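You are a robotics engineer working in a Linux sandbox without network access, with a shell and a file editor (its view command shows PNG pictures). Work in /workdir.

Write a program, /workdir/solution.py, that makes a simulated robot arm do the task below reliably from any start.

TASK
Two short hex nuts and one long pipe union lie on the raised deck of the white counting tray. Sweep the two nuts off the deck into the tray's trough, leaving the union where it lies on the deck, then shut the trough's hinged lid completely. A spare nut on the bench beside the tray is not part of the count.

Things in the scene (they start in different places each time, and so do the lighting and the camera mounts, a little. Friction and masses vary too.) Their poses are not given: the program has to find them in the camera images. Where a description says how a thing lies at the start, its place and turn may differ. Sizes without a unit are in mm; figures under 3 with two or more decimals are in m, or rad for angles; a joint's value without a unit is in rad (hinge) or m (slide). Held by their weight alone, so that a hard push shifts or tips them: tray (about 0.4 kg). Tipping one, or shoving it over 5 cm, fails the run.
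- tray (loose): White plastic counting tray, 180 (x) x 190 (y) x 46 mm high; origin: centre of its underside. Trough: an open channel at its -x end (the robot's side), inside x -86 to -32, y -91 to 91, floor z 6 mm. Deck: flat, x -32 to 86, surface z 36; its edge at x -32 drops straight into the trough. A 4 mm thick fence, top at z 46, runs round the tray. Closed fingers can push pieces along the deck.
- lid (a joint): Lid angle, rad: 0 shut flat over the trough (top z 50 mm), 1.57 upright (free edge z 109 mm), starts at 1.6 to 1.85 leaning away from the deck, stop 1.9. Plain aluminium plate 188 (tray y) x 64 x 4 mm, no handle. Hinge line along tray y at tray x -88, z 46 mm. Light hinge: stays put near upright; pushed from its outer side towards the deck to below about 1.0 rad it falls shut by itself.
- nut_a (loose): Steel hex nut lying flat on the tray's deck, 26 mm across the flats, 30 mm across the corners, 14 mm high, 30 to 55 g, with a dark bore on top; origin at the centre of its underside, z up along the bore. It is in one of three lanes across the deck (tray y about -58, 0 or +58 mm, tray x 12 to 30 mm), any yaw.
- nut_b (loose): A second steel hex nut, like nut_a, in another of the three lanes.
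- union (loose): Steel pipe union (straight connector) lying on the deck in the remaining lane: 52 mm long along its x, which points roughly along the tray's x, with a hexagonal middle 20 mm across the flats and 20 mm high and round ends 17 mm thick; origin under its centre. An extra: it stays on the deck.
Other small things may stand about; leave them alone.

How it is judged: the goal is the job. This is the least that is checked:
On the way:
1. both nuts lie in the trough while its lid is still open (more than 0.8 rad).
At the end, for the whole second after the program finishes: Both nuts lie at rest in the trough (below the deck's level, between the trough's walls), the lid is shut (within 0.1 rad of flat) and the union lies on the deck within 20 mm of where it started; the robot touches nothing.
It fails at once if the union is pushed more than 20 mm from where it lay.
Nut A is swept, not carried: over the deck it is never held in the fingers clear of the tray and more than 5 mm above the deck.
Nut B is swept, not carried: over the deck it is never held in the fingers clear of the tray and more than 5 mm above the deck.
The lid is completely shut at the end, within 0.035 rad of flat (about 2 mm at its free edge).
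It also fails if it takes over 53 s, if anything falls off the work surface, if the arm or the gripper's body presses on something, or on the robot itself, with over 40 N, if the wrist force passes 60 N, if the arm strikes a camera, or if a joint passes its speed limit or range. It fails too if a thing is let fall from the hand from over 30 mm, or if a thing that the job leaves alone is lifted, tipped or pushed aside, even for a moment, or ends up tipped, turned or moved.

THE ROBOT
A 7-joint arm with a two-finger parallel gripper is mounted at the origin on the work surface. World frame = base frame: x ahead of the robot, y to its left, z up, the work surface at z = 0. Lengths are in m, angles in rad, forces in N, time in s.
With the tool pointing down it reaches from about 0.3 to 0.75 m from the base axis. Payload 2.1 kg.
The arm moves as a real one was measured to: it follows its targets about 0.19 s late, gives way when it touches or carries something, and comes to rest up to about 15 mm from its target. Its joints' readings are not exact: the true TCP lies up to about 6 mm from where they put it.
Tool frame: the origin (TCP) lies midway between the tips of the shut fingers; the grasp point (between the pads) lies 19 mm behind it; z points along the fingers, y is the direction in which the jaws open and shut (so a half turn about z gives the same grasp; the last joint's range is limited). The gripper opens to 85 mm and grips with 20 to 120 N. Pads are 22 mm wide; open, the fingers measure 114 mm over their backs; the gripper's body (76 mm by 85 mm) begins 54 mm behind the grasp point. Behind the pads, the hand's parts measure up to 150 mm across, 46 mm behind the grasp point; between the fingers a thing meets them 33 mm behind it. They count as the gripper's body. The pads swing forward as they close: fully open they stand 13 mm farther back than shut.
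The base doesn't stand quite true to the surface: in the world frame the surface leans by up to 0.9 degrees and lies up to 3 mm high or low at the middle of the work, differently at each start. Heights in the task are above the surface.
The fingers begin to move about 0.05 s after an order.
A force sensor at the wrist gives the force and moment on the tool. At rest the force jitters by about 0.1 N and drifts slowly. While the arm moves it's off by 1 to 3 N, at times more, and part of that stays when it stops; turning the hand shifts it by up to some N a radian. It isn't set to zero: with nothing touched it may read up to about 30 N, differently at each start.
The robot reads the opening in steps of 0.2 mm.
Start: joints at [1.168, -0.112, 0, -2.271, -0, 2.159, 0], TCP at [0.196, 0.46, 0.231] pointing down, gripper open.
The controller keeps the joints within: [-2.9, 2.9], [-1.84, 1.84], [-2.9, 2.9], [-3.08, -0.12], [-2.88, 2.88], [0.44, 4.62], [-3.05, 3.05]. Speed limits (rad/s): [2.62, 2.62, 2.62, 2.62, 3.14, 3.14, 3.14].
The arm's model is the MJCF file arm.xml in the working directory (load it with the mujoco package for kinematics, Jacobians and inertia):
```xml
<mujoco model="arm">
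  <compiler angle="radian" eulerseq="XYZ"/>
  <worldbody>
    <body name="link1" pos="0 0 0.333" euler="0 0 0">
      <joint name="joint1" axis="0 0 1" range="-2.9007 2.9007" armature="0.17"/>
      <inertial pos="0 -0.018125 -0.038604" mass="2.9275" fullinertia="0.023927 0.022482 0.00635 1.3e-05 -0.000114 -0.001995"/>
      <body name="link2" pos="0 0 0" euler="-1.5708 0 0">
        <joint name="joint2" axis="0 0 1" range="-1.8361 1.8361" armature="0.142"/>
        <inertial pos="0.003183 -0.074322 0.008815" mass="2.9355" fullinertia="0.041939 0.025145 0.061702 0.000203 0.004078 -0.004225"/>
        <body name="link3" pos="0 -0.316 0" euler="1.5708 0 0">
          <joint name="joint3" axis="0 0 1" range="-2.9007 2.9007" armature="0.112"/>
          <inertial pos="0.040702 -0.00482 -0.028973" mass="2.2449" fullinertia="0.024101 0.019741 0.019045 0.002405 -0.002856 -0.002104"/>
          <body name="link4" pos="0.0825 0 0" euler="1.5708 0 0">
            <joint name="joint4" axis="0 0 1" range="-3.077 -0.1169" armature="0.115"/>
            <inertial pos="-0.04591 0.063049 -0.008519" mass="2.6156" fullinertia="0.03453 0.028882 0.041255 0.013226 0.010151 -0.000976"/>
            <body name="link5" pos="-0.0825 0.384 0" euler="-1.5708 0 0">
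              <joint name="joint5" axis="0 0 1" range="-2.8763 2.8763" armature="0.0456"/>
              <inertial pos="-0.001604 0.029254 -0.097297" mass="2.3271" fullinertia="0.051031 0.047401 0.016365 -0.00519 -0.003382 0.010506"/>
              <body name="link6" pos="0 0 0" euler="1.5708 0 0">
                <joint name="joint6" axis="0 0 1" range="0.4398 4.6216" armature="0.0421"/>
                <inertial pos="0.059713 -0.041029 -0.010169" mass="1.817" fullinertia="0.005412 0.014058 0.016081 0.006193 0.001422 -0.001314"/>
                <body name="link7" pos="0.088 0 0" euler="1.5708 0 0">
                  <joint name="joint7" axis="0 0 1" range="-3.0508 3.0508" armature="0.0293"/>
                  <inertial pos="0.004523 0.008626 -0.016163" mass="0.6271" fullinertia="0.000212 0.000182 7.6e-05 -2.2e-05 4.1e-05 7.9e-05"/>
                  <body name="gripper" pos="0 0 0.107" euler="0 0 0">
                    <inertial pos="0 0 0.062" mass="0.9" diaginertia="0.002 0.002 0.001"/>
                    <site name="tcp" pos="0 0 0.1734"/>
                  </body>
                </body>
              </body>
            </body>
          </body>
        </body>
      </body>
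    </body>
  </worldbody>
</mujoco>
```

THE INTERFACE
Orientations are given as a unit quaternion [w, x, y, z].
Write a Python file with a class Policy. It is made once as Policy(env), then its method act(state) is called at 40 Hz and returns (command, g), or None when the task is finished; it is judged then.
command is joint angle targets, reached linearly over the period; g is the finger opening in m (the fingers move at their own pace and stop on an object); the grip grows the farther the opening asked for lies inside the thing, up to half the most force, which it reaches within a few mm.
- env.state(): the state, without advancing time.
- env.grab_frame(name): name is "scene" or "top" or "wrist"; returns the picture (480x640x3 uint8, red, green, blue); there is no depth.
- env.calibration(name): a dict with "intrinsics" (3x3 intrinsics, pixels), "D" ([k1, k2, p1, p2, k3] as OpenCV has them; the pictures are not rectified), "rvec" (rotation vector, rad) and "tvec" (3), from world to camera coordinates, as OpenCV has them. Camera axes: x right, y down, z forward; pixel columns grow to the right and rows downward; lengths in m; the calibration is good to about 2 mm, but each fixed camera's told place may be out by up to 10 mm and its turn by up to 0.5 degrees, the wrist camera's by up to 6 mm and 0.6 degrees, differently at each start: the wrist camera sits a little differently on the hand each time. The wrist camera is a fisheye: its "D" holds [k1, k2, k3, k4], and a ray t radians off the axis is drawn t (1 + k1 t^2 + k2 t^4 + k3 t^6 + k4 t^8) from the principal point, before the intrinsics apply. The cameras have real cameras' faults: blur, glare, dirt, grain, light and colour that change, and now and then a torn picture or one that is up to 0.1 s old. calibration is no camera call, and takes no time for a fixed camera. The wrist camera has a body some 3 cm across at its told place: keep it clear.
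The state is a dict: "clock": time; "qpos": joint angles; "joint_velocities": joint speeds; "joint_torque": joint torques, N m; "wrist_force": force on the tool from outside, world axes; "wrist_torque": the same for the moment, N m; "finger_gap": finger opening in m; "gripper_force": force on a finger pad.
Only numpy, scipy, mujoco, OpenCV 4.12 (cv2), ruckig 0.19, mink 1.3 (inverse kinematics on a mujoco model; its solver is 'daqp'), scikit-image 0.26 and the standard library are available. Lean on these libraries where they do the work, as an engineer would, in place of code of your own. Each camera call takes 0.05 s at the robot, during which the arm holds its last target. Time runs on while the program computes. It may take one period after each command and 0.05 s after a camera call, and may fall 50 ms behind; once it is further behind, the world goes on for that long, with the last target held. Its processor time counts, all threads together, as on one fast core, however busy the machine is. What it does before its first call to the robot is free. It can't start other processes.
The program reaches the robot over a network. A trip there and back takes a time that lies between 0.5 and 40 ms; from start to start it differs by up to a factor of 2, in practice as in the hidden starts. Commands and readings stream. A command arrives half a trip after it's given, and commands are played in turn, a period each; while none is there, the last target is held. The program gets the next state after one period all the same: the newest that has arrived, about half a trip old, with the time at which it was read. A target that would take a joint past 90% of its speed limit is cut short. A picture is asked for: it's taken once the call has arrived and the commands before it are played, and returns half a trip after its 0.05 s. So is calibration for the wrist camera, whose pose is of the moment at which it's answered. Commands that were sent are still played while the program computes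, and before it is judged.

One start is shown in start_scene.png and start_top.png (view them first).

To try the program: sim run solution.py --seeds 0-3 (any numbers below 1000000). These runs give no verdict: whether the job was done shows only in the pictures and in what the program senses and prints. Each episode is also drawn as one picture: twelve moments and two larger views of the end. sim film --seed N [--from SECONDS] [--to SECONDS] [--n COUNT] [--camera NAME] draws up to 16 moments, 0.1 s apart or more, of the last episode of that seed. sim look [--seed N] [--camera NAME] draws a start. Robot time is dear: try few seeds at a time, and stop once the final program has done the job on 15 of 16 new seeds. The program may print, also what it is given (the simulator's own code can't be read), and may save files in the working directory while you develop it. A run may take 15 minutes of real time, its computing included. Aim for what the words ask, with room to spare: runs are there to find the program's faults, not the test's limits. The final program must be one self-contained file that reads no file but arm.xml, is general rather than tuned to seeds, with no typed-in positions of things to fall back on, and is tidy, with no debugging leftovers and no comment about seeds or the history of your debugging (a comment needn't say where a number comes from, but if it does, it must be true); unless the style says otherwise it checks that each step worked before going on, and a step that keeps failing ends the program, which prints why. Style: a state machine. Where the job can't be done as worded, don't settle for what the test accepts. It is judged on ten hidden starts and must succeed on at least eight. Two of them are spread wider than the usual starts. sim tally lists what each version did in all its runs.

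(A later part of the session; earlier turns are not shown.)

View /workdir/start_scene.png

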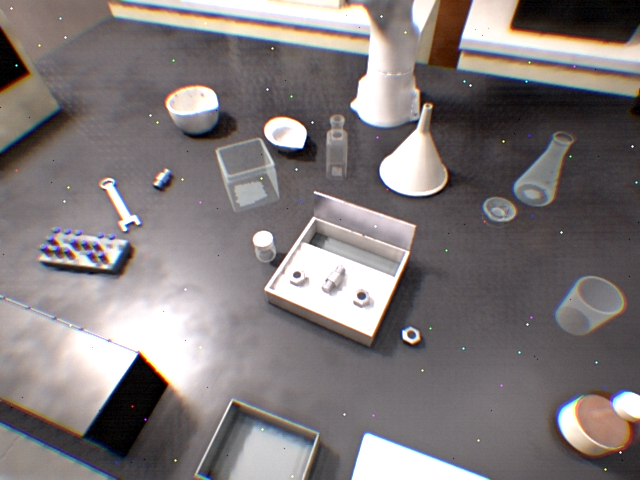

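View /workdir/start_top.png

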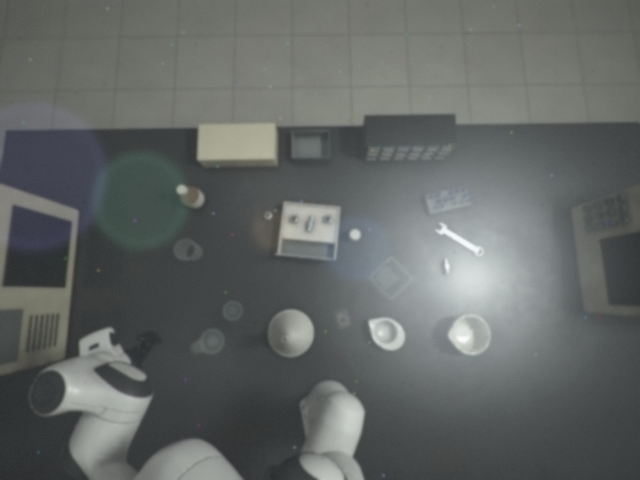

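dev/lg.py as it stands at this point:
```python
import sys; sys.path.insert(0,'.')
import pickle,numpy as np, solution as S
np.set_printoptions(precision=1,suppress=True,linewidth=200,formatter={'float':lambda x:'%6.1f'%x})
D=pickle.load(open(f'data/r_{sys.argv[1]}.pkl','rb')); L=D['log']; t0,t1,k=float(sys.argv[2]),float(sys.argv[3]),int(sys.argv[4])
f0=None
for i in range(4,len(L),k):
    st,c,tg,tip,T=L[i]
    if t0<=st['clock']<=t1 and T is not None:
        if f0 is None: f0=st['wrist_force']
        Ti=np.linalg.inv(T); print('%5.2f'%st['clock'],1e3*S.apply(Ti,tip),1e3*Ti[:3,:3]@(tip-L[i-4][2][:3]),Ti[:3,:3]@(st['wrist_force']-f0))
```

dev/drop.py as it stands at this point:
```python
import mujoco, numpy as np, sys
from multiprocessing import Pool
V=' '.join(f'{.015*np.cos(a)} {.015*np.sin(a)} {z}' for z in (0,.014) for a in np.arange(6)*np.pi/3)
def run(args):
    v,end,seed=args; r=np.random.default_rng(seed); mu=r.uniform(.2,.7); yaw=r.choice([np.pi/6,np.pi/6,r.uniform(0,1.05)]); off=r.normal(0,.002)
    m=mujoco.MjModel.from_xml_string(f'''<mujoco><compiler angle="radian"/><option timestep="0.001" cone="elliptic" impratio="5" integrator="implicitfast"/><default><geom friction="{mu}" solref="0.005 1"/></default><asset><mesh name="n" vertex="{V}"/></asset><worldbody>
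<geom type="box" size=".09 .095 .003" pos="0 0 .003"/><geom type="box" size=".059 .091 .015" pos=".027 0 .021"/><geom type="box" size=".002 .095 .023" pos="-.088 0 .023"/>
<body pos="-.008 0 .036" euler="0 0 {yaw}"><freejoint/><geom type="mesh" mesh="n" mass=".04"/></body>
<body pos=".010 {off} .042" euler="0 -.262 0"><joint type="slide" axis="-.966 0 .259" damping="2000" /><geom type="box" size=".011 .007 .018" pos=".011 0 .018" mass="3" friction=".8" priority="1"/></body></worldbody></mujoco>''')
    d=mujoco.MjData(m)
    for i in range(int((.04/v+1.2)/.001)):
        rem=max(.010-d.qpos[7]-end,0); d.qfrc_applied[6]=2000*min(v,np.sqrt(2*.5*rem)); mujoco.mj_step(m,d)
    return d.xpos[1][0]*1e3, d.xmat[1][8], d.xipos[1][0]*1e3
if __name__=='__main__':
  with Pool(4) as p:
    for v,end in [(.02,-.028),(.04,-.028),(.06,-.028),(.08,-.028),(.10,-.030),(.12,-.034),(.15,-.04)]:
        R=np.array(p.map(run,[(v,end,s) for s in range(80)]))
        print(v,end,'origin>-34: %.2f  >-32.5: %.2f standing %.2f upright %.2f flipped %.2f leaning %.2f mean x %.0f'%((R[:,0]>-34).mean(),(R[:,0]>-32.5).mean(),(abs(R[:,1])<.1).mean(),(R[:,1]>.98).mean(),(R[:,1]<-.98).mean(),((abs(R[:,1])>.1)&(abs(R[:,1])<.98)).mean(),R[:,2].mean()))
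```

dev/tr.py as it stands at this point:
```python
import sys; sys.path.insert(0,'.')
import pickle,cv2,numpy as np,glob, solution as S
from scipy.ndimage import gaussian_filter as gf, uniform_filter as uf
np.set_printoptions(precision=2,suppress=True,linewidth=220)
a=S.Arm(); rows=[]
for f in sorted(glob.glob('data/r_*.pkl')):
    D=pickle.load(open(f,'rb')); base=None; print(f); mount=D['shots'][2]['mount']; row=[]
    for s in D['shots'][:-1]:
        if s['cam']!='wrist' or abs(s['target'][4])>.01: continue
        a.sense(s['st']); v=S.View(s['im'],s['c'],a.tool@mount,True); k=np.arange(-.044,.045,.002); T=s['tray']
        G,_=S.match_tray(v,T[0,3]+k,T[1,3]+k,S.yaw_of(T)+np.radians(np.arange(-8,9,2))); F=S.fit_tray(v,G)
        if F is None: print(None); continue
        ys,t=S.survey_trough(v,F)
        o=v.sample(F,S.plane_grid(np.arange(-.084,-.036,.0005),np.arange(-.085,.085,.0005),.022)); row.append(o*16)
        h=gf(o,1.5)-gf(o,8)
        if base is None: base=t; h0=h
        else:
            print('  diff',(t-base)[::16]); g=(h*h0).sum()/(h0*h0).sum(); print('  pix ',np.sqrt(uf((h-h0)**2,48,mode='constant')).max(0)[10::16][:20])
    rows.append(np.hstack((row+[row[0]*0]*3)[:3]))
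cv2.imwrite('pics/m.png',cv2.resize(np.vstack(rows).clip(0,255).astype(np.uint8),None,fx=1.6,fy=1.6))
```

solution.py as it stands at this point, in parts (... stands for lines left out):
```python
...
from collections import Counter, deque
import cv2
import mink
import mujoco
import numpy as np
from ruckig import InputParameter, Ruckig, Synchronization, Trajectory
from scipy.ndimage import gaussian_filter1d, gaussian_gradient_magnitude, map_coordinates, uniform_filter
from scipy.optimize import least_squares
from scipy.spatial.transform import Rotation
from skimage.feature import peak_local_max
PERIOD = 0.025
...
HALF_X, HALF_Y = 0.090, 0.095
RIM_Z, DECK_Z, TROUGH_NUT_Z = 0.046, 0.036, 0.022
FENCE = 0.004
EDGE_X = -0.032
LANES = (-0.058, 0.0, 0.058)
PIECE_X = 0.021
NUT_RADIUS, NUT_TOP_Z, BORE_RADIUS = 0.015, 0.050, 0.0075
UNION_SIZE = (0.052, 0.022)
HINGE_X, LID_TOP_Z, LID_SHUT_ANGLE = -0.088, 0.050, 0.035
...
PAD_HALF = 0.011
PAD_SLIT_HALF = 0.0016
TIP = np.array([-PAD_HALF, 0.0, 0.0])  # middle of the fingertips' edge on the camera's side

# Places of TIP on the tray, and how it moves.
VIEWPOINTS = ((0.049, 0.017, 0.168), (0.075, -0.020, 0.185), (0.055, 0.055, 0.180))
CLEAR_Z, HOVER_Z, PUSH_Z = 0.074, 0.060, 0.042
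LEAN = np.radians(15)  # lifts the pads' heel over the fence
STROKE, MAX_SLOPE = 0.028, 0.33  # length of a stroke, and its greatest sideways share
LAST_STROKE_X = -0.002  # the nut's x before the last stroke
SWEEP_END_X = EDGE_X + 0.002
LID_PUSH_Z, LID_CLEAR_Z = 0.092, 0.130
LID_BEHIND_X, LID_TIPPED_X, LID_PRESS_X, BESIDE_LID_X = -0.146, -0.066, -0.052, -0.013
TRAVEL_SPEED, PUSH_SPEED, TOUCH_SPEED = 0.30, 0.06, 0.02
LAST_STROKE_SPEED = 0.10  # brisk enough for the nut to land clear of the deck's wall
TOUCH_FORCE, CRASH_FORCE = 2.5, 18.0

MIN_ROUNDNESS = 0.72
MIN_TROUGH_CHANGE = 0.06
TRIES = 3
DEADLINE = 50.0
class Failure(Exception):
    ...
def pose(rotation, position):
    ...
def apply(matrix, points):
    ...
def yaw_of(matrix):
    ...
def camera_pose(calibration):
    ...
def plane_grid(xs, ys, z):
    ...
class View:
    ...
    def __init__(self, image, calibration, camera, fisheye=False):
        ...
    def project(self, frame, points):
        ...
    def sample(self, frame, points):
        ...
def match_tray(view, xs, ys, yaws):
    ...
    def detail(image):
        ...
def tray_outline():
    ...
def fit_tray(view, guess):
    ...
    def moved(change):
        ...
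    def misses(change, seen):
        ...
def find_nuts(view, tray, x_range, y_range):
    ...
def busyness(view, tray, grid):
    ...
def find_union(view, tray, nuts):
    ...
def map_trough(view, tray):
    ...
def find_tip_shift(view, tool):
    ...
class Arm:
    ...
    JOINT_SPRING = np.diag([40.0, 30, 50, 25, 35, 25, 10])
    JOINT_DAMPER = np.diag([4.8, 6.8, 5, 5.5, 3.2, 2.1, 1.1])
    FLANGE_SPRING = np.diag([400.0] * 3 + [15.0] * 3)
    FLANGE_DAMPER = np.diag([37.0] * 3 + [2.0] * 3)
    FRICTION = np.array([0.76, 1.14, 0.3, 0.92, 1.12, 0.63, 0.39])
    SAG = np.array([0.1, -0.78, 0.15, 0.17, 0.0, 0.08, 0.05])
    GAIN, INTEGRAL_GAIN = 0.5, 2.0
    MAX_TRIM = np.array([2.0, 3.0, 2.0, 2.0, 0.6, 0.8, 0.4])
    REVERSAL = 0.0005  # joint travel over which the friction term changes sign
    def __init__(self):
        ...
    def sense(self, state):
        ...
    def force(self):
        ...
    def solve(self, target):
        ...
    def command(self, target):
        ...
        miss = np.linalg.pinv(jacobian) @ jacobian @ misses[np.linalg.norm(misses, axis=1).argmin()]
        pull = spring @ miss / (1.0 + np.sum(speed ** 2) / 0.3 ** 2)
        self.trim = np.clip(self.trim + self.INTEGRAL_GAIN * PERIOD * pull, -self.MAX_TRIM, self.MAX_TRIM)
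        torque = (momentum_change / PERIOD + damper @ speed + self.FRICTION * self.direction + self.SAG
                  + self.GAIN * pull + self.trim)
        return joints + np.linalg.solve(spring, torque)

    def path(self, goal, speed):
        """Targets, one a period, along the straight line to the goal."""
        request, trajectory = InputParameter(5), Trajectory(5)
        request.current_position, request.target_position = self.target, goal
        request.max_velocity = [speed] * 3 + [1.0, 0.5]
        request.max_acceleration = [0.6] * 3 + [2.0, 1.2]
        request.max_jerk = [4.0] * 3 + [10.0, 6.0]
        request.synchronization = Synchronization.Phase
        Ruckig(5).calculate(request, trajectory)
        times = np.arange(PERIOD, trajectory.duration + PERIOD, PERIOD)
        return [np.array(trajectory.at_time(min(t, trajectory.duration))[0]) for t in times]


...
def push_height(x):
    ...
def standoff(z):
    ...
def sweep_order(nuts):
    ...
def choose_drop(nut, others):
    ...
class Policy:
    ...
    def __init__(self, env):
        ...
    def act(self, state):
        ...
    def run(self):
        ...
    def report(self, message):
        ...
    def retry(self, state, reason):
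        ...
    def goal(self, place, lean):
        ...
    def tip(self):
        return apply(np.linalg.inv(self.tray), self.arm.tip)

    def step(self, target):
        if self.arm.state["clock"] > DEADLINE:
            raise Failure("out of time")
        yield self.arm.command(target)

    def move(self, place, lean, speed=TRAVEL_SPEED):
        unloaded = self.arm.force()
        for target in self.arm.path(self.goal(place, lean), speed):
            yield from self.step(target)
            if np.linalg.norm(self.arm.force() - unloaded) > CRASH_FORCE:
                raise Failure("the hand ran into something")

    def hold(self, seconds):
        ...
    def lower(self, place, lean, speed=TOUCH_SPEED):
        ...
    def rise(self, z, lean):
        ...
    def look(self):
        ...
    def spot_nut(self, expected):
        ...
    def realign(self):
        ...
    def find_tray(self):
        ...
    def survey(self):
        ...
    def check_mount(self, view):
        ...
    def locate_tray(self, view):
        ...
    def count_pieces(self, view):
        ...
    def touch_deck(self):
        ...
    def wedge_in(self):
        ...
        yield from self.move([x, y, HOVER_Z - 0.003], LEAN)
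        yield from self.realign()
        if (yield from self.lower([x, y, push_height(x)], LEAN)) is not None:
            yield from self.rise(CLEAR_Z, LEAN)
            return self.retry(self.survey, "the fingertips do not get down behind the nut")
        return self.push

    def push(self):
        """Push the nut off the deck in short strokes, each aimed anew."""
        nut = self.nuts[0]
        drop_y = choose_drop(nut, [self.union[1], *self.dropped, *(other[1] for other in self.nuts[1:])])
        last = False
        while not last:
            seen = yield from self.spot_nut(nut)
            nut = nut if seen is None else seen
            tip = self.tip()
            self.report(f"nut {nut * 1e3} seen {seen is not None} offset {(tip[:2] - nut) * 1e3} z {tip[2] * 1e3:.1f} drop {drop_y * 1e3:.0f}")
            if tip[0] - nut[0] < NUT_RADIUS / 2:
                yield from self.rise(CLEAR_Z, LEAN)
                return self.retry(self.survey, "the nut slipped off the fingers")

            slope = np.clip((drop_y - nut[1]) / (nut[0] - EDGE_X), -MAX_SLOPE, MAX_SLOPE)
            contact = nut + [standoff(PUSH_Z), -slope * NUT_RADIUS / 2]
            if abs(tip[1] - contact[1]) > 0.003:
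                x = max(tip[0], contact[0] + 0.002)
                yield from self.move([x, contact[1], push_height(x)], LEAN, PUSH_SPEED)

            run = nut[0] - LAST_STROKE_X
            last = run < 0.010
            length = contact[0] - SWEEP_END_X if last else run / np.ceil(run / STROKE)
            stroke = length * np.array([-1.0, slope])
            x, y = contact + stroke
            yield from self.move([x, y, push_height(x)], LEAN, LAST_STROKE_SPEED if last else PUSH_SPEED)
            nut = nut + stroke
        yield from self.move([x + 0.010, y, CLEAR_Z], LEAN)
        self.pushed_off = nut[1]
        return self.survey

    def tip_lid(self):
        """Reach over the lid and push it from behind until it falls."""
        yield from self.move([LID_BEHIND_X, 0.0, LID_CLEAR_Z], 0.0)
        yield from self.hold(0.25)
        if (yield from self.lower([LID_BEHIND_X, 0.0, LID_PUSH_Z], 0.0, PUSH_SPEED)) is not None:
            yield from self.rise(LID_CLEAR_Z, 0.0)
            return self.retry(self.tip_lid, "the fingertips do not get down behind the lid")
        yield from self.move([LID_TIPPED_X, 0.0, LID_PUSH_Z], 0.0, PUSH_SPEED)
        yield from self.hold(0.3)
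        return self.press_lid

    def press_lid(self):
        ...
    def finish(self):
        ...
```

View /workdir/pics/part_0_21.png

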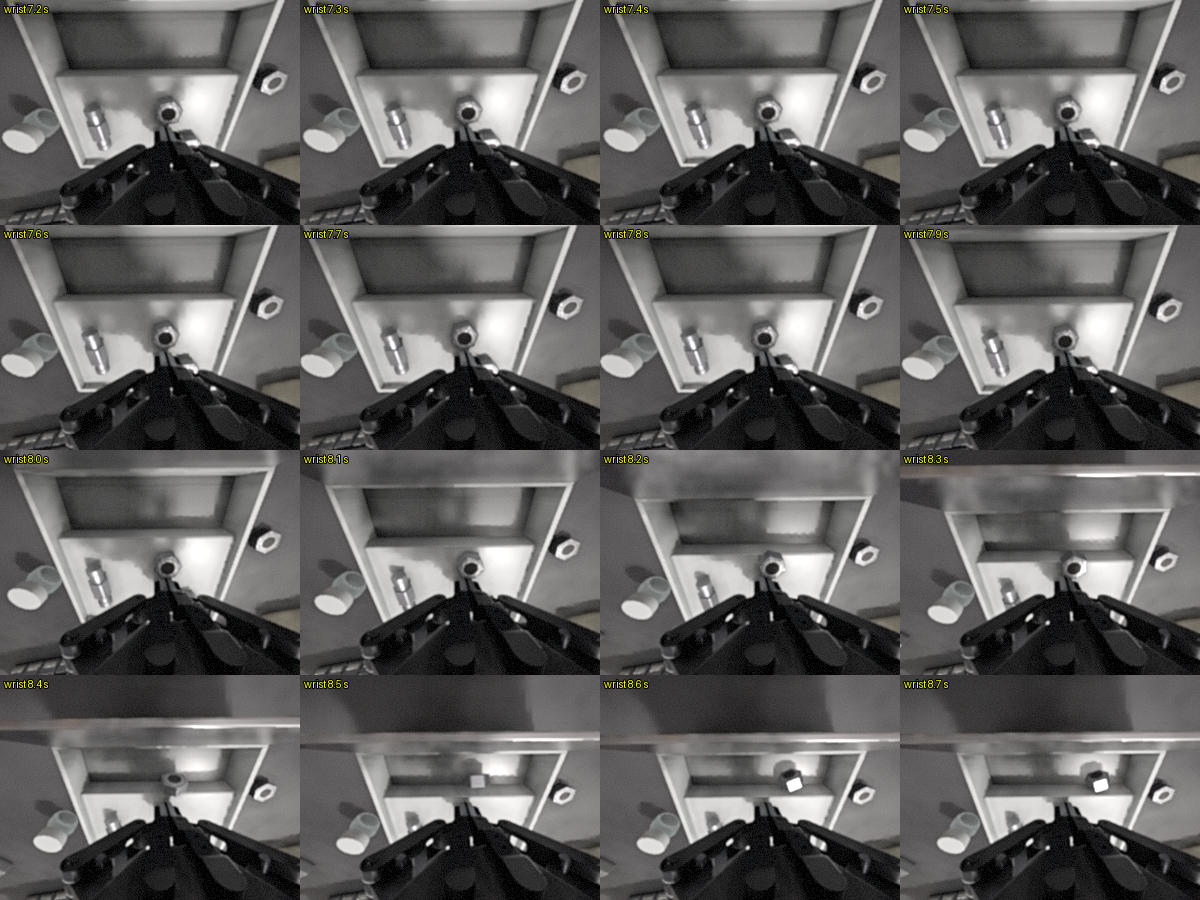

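```bash
cd /workdir; cat > dev/drop2.py <<'E'
import mujoco, numpy as np, sys
from multiprocessing import Pool
V=' '.join(f'{.015*np.cos(a)} {.015*np.sin(a)} {z}' for z in (0,.014) for a in np.arange(6)*np.pi/3)
def run(args):
    v,end,sep,seed=args; r=np.random.default_rng(seed); mu=r.uniform(.2,.8); yaw=r.choice([np.pi/6,r.uniform(0,1.05),r.uniform(0,1.05)]); off=r.normal(0,.002)
    other='' if sep is None else (f'<body pos="{r.uniform(-.06,-.033)} {sep} .0191" euler="0 -1.5708 .5236"><freejoint/><geom type="mesh" mesh="n" mass=".04"/></body>' if seed%3 else f'<body pos="{r.uniform(-.07,-.048)} {sep} .006"><freejoint/><geom type="mesh" mesh="n" mass=".04"/></body>')
    m=mujoco.MjModel.from_xml_string(f'''<mujoco><compiler angle="radian"/><option timestep="0.002" cone="elliptic" impratio="10" integrator="implicitfast"/><default><geom friction="{mu}" solref="{r.uniform(.004,.012)} 1"/></default><asset><mesh name="n" vertex="{V}"/></asset><worldbody>
<geom type="box" size=".09 .095 .013" pos="0 0 -.007"/><geom type="box" size=".059 .091 .015" pos=".027 0 .021"/><geom type="box" size=".012 .095 .023" pos="-.098 0 .023"/>
<body pos="-.002 0 .036" euler="0 0 {yaw}"><freejoint/><geom type="mesh" mesh="n" mass=".04"/></body>
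<body pos=".0175 {off} .042" euler="0 -.262 0"><joint type="slide" axis="-.966 0 .259" damping="2000" /><geom type="box" size=".011 .007 .018" pos=".011 0 .018" mass="3" friction=".7" priority="1"/></body>{other}</worldbody></mujoco>''')
    d=mujoco.MjData(m)
    for i in range(int((.06/v+1.2)/.002)):
        rem=max(.0175-d.qpos[7]-end,0); d.qfrc_applied[6]=2000*min(v,np.sqrt(2*.4*rem),.01+.5*d.time); mujoco.mj_step(m,d)
    P=np.array(V.split(),float).reshape(-1,3); top=(P@d.xmat[1].reshape(3,3).T+d.xpos[1])[:,2].max()
    return d.xpos[1][0]*1e3, d.xmat[1][8], d.xipos[1][0]*1e3, top*1e3, d.xipos[1][1]*1e3
if __name__=='__main__':
  with Pool(4) as p:
    for v,end in [(.06,-.028),(.10,-.030),(.12,-.033),(.14,-.036),(.17,-.045)]:
        R=np.array(p.map(run,[(v,end,None,s) for s in range(150)]))
        print(v,end,'origin>-34: %.2f  >-32.5: %.2f standing %.2f flipped %.2f mean x %.0f top>37 %.2f |y| %.1f max %.0f'%((R[:,0]>-34).mean(),(R[:,0]>-32.5).mean(),(abs(R[:,1])<.1).mean(),(R[:,1]<-.98).mean(),R[:,2].mean(),(R[:,3]>37).mean(),abs(R[:,4]).mean(),abs(R[:,4]).max()))
    for v,end in [(.10,-.030),(.14,-.036)]:
      for sep in (0,.01,.02,.03):
        R=np.array(p.map(run,[(v,end,sep,s) for s in range(100)]))
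        print(v,'sep',sep,'top>37 %.2f top>46 %.2f'%((R[:,3]>37).mean(),(R[:,3]>46).mean()))
E
python dev/drop2.py; sed -i 's/S.survey_trough(v,F)/S.map_trough(v,F)/; /print(.  diff/d; /^        else:$/d; s/np.arange(-.084,-.036,.0005)/np.arange(-.090,-.028,.0005)/' dev/tr.py; mkdir -p data/old; mv data/r_{1318,4753,785,787}.pkl data/old/; python dev/tr.py >/dev/null
```

View /workdir/pics/m.png

```text
0.06 -0.028 origin>-34: 0.13  >-32.5: 0.04 standing 0.49 flipped 0.51 mean x -53 top>37 0.00 |y| 3.1 max 18
0.1 -0.03 origin>-34: 0.05  >-32.5: 0.01 standing 0.46 flipped 0.54 mean x -56 top>37 0.00 |y| 4.3 max 27
0.12 -0.033 origin>-34: 0.05  >-32.5: 0.03 standing 0.46 flipped 0.54 mean x -57 top>37 0.00 |y| 5.0 max 20
0.14 -0.036 origin>-34: 0.05  >-32.5: 0.01 standing 0.44 flipped 0.55 mean x -58 top>37 0.00 |y| 4.8 max 24
0.17 -0.045 origin>-34: 0.03  >-32.5: 0.01 standing 0.35 flipped 0.64 mean x -61 top>37 0.00 |y| 6.1 max 21
0.1 sep 0 top>37 0.47 top>46 0.28
0.1 sep 0.01 top>37 0.31 top>46 0.26
0.1 sep 0.02 top>37 0.00 top>46 0.00
0.1 sep 0.03 top>37 0.00 top>46 0.00
0.14 sep 0 top>37 0.45 top>46 0.09
0.14 sep 0.01 top>37 0.11 top>46 0.01
0.14 sep 0.02 top>37 0.00 top>46 0.00
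0.14 sep 0.03 top>37 0.00 top>46 0.00
```

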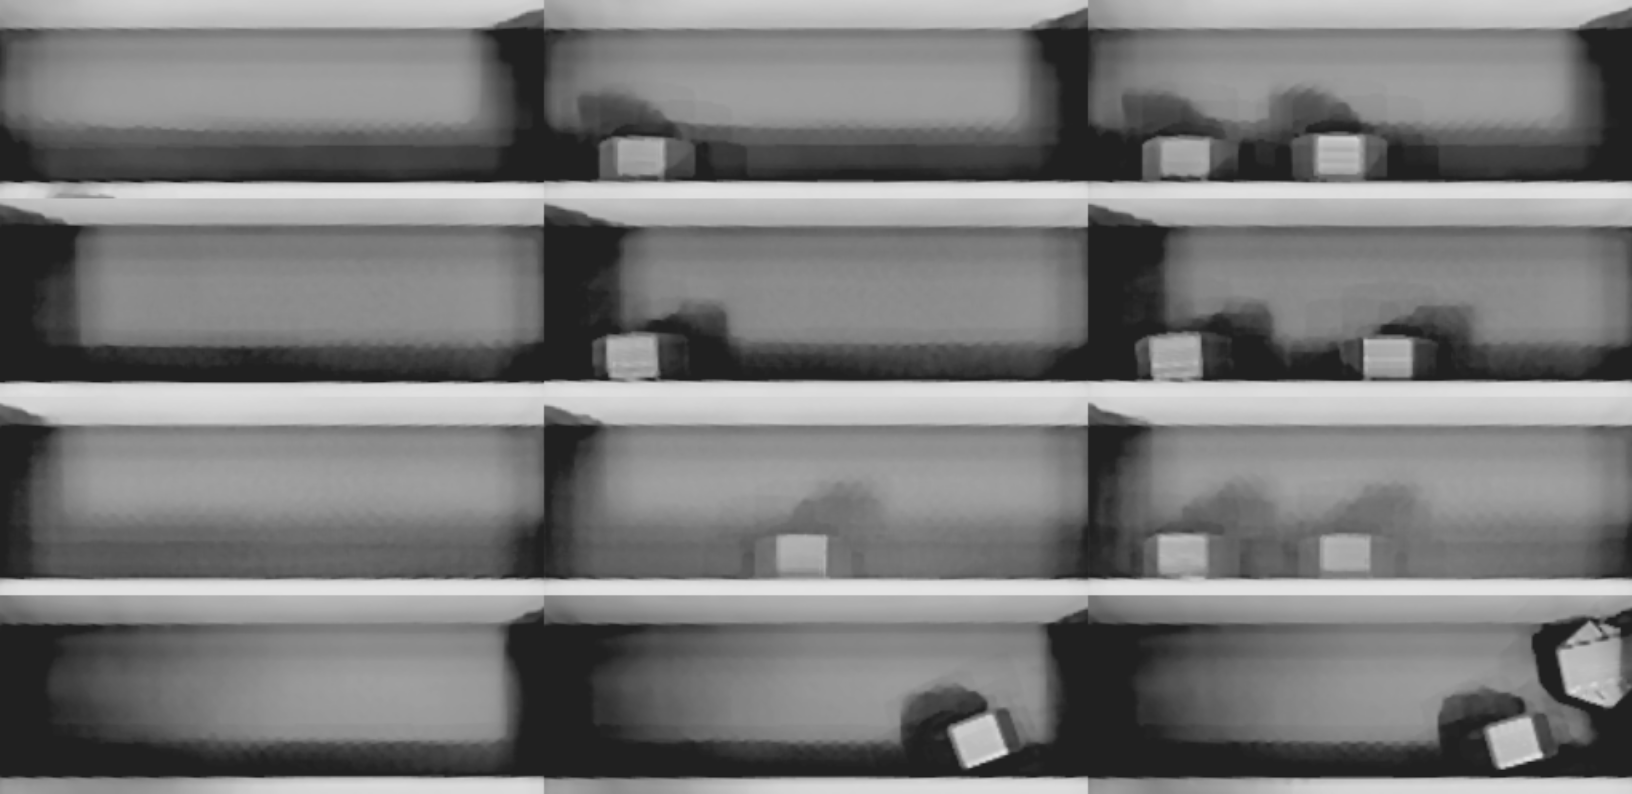

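```bash
cd /workdir; python - <<'E'
s=open('solution.py').read()
def rep(a,b):
    global s
    assert s.count(a)==1,(s.count(a),a)
    s=s.replace(a,b)
rep("SWEEP_END_X = EDGE_X + 0.002","SWEEP_END_X, SWEEP_END_LEAN = EDGE_X - 0.012, np.radians(6)")
rep("LAST_STROKE_SPEED = 0.10 ","LAST_STROKE_SPEED = 0.16 ")
rep("def path(self, goal, speed):","def path(self, goal, speed, briskness=1.0):")
rep("request.max_acceleration = [0.6] * 3 + [2.0, 1.2]","request.max_acceleration = briskness * np.array([0.6] * 3 + [2.0, 1.5])")
rep("request.max_jerk = [4.0] * 3 + [10.0, 6.0]","request.max_jerk = briskness * np.array([4.0] * 3 + [10.0, 10.0])")
rep("def move(self, place, lean, speed=TRAVEL_SPEED):","def move(self, place, lean, speed=TRAVEL_SPEED, briskness=1.0):")
rep("""        for target in self.arm.path(self.goal(place, lean), speed):
""","""        for target in self.arm.path(self.goal(place, lean), speed, briskness):
""")
a=s.index('    def push('); b=s.index('    def tip_lid(')
s=s[:a]+'''    def push(self):
        """Push the nut towards the edge in short strokes, each aimed anew, and then over it."""
        nut = self.nuts[0]
        drop_y = choose_drop(nut, [self.union[1], *self.dropped, *(other[1] for other in self.nuts[1:])])
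        while True:
            seen = yield from self.spot_nut(nut)
            nut = nut if seen is None else seen
            tip = self.tip()
            self.report(f"nut {nut * 1e3} seen {seen is not None} offset {(tip[:2] - nut) * 1e3} z {tip[2] * 1e3:.1f} drop {drop_y * 1e3:.0f}")
            if tip[0] - nut[0] < NUT_RADIUS / 2:
                yield from self.rise(CLEAR_Z, LEAN)
                return self.retry(self.survey, "the nut slipped off the fingers")

            run = nut[0] - LAST_STROKE_X
            last = run < 0.012
            limit = MAX_SLOPE / 2 if last else MAX_SLOPE
            slope = np.clip((drop_y - nut[1]) / max(run, STROKE), -limit, limit)
            contact = nut + [standoff(PUSH_Z), -slope * NUT_RADIUS / 2]
            if abs(tip[1] - contact[1]) > 0.0025:
                x = max(tip[0], contact[0] + 0.002)
                yield from self.move([x, contact[1], push_height(x)], LEAN, PUSH_SPEED)
            heading = np.array([-1.0, slope])
            if last:
                break
            stroke = heading * run / np.ceil(run / STROKE - 0.2)
            x, y = contact + stroke
            yield from self.move([x, y, push_height(x)], LEAN, PUSH_SPEED)
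            nut = nut + stroke

        x, y = contact + heading * (contact[0] - SWEEP_END_X)
        yield from self.move([x, y, PUSH_Z], SWEEP_END_LEAN, LAST_STROKE_SPEED, briskness=2.0)
        yield from self.move([x + 0.010, y, CLEAR_Z], SWEEP_END_LEAN)
        self.pushed_off = y
        return self.survey

'''+s[b:]
open('solution.py','w').write(s)
E
mv data/r_*.pkl data/old/; cat solution.py dev/wrap.py > dev/dbg.py; sim run dev/dbg.py --seeds 34,42,49; python dev/tr.py > /dev/null;  python dev/lg.py 1302 6.8 9 2
```

View /workdir/pics/m.png

```text
seed 34: ran (37.32 s, 3.6 s of it while the program computed)
  peaks (forces smoothed over 0.04 s; joint_speed as a share of its limit): {'wrist_N': 6.47, 'joint_speed': 0.44}
  printed:
    data/r_2764.pkl
       tray [545.2  12.9   0.8] [0.  0.  5.5] nuts [ -3.2 -55.6  37.6   4.4] union [27.5 57.5]
      5.4 s  0 in the trough, 2 on the deck
      7.0 s  realign [0.8 4. ]
      8.6 s  deck felt -1.6 mm from where it was seen
      9.5 s  nut [ -2.4 -55.6] seen True offset [22.2 -0.8] z 41.8 drop -56
     12.2 s  trough change 0.34 at -40 pushed -56 null 0.03
       tray [546.3  13.3  -0.9] [0.  0.  5.7] nuts [37.6  4.4] union [27.5 57.5]
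     12.2 s  1 in the trough, 1 on the deck
     15.2 s  deck felt +0.0 mm from where it was seen
     17.0 s  realign [1.6 4.4]
     18.5 s  nut [37.2  4.4] seen True offset [21.2  0. ] z 42.1 drop 7
     19.5 s  nut [17.6  0.7] seen True offset [17.2  4.4] z 42.2 drop 7
     20.8 s  nut [-1.6  5.4] seen True offset [16.8 -1.5] z 42.1 drop 7
     23.5 s  trough change 0.47 at 44 pushed 9 null 0.06
       tray [547.   13.7  -0.9] [0.  0.  5.7] nuts [] union [27.5 57.5]
     23.5 s  2 in the trough, 0 on the deck
     33.5 s  lid felt -0.002 rad from flat
     36.0 s  done: both nuts are in the trough and the lid is shut
seed 42: ran (36.5 s, 1.51 s of it while the program computed)
  peaks (forces smoothed over 0.04 s; joint_speed as a share of its limit): {'wrist_N': 6.84, 'joint_speed': 0.42}
  printed:
    data/r_4201.pkl
       tray [534.6  23.7   6.9] [0.  0.  7.4] nuts [ 10.8  -2.   48.4 -53.6] union [23.  57.5]
      2.8 s  0 in the trough, 2 on the deck
      4.6 s  realign [-0.   4.4]
      6.3 s  deck felt -2.2 mm from where it was seen
      7.1 s  nut [12.  -1.6] seen True offset [21.9 -1.5] z 41.8 drop -2
      8.1 s  nut [-1.2  2.2] seen True offset [16.6 -3.4] z 42.1 drop -2
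     11.1 s  trough change 0.36 at 11 pushed -6 null 0.03
       tray [535.8  23.8   4.9] [0.  0.  7.5] nuts [ 48.4 -53.2] union [23.  57.5]
     11.1 s  1 in the trough, 1 on the deck
     14.4 s  deck felt -0.7 mm from where it was seen
     16.2 s  realign [2.4 4.4]
     17.5 s  nut [ 48.4 -52.8] seen True offset [20.6 -0.5] z 43.5 drop -53
     18.6 s  nut [ 24.4 -56.6] seen True offset [15.9  3. ] z 42.1 drop -53
     20.0 s  nut [ -1.2 -53.4] seen True offset [16.4 -0.6] z 42.2 drop -53
     22.7 s  trough change 0.30 at -51 pushed -53 null 0.01
       tray [536.7  24.    4.1] [0.  0.  7.7] nuts [] union [23.  57.5]
     22.7 s  2 in the trough, 0 on the deck
     32.7 s  lid felt -0.005 rad from flat
     35.2 s  done: both nuts are in the trough and the lid is shut
seed 49: ran (34.05 s, 2.32 s of it while the program computed)
  peaks (forces smoothed over 0.04 s; joint_speed as a share of its limit): {'wrist_N': 6.14, 'joint_speed': 0.44}
  printed:
    data/r_1302.pkl
       tray [568.7  25.6   6.5] [0.  0.  4.4] nuts [ -7.6 -49.2  31.6  -5.6] union [18.5 56.5]
      2.8 s  0 in the trough, 2 on the deck
      4.7 s  realign [0.4 4. ]
      6.4 s  deck felt -3.5 mm from where it was seen
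      7.2 s  nut [ -6.8 -48.8] seen True offset [21.3 -1.5] z 41.8 drop -53
     10.2 s  trough change 0.43 at -36 pushed -56 null 0.04
       tray [570.5  26.7   3. ] [0.  0.  4.6] nuts [31.6 -5.6] union [18.5 56.5]
     10.2 s  1 in the trough, 1 on the deck
     12.4 s  realign [1.2 4.4]
     13.9 s  deck felt +0.7 mm from where it was seen
     14.8 s  nut [32.4 -5.2] seen True offset [24.1 -2. ] z 41.6 drop 10
     15.8 s  nut [16.  -6.3] seen True offset [16.7  5.1] z 42.0 drop 10
     17.1 s  nut [-1.2  0.4] seen True offset [16.7 -2.7] z 42.1 drop 10
     19.8 s  trough change 0.44 at 12 pushed 9 null 0.03
       tray [570.6  26.1   3.9] [0.  0.  4.6] nuts [] union [18.5 56.5]
     19.8 s  2 in the trough, 0 on the deck
     30.3 s  lid felt -0.004 rad from flat
     32.7 s  done: both nuts are in the trough and the lid is shut
seed 34 drawn, picture: /workdir/pics/film_18_34.png
seed 42 drawn, picture: /workdir/pics/film_18_42.png
seed 49 drawn, picture: /workdir/pics/film_18_49.png
3 run
 6.80 [  14.0  -50.4   39.4] [  -0.5    0.5   -1.2] [   0.0    0.0    0.0]
 6.85 [  13.9  -50.3   40.0] [  -0.6    0.6   -1.7] [   0.4   -0.2    0.4]
 6.90 [  13.9  -50.3   40.1] [  -0.6    0.6   -1.9] [   0.7   -0.1   -0.2]
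 6.95 [  13.8  -50.3   40.0] [  -0.7    0.6   -2.0] [   0.6   -0.2    0.0]
 7.00 [  13.8  -50.3   40.1] [  -0.7    0.6   -1.9] [   0.7   -0.3    0.1]
 7.05 [  13.9  -50.3   40.3] [  -0.6    0.6   -1.7] [   0.7   -0.4   -0.1]
 7.10 [  14.1  -50.3   40.7] [  -0.4    0.6   -1.3] [   0.8   -0.6   -0.1]
 7.15 [  14.3  -50.3   41.1] [  -0.2    0.6   -0.9] [   0.4   -0.5   -0.3]
 7.27 [  14.5  -50.3   41.9] [   0.0    0.6   -0.1] [   0.3   -0.3    0.0]
 7.32 [  14.5  -50.3   42.1] [   0.1    0.6    0.1] [   0.6   -0.4    0.3]
 7.37 [  14.5  -50.3   42.2] [   0.1    0.5    0.2] [   0.4   -0.3    0.3]
 7.42 [  14.5  -50.2   42.2] [   0.1    0.1    0.2] [   0.5   -0.7    0.6]
 7.47 [  14.5  -49.5   42.1] [   0.0   -0.3    0.1] [   0.7   -0.7    0.3]
 7.52 [  14.4  -48.4   42.0] [  -0.0   -0.2   -0.0] [   1.1   -0.2    0.4]
 7.57 [  14.4  -47.4   41.9] [  -0.1    0.3   -0.1] [   0.2    0.9    0.6]
 7.62 [  14.5  -47.0   41.9] [  -0.0    0.6   -0.1] [   0.3    0.3    0.4]
 7.67 [  14.5  -47.0   41.9] [   0.2    0.8   -0.1] [   0.7   -0.2    0.2]
 7.72 [  14.0  -47.4   41.9] [   0.9    1.2   -0.1] [   1.2    0.7    0.3]
 7.77 [  11.5  -48.3   41.6] [   1.7    1.3   -0.4] [   2.2    0.4    0.6]
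 7.82 [   6.4  -49.2   41.3] [   2.3    1.1   -0.7] [   1.1   -0.3    0.3]
 7.87 [  -0.9  -50.1   41.0] [   2.4    0.9   -1.0] [   1.3   -0.8   -0.2]
 7.92 [  -9.2  -50.9   40.9] [   2.1    0.8   -1.1] [   0.9    0.2    1.3]
 7.97 [ -17.5  -51.7   40.9] [   1.9    0.6   -1.1] [   0.5   -0.9    0.9]
 8.02 [ -25.5  -52.4   40.9] [   1.8    0.5   -1.1] [   0.3   -0.2    0.3]
 8.07 [ -33.1  -53.1   41.0] [   1.5    0.5   -1.0] [   0.9    0.2    0.1]
 8.12 [ -39.0  -53.8   41.2] [   0.9    0.5   -0.8] [   0.5    0.1    0.8]
 8.17 [ -42.4  -54.8   41.4] [   0.4    0.6   -0.6] [   0.5   -0.7    0.6]
 8.22 [ -43.4  -55.7   41.7] [   0.5    0.4   -0.3] [   0.8   -0.2    0.5]
 8.27 [ -43.3  -56.0   41.8] [   0.7    0.2   -0.2] [   0.3   -0.0    0.3]
 8.32 [ -43.3  -56.0   41.9] [   0.7    0.2   -0.2] [   0.7    0.1   -0.1]
 8.37 [ -43.2  -56.0   42.3] [   0.6    0.2   -0.4] [   0.3    0.3   -0.3]
 8.42 [ -43.0  -56.1   43.4] [   0.3    0.1   -0.9] [  -0.2    0.4   -1.1]
 8.47 [ -42.3  -56.1   45.8] [   0.1    0.1   -1.4] [   0.2    0.4   -1.4]
 8.52 [ -40.9  -56.2   49.8] [   0.1    0.0   -1.6] [   0.1    0.8   -0.3]
 8.57 [ -39.2  -56.3   54.7] [   0.4   -0.1   -1.5] [   0.5    0.1   -0.1]
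 8.62 [ -37.3  -56.5   60.1] [   0.7   -0.3   -1.1] [   0.7    0.3   -1.0]
 8.67 [ -35.5  -56.6   65.3] [   1.0   -0.4   -0.6] [   1.1    0.2    0.4]
 8.72 [ -34.1  -56.5   69.7] [   1.2   -0.3   -0.1] [   0.9    0.1    0.5]
 8.77 [ -33.3  -56.3   72.7] [   1.3   -0.1    0.4] [   0.6    0.6    0.5]
 8.82 [ -33.0  -56.0   74.1] [   1.1    0.2    0.6] [   1.0    0.7    0.7]
 8.87 [ -33.2  -55.7   74.3] [   0.8    0.5    0.3] [   0.3    0.5    0.3]
 8.92 [ -33.5  -55.5   74.1] [   0.5    0.7    0.1] [   0.5    0.5    0.3]
 8.97 [ -33.6  -55.4   74.1] [   0.3    0.8    0.0] [   0.7    0.2   -0.2]
```

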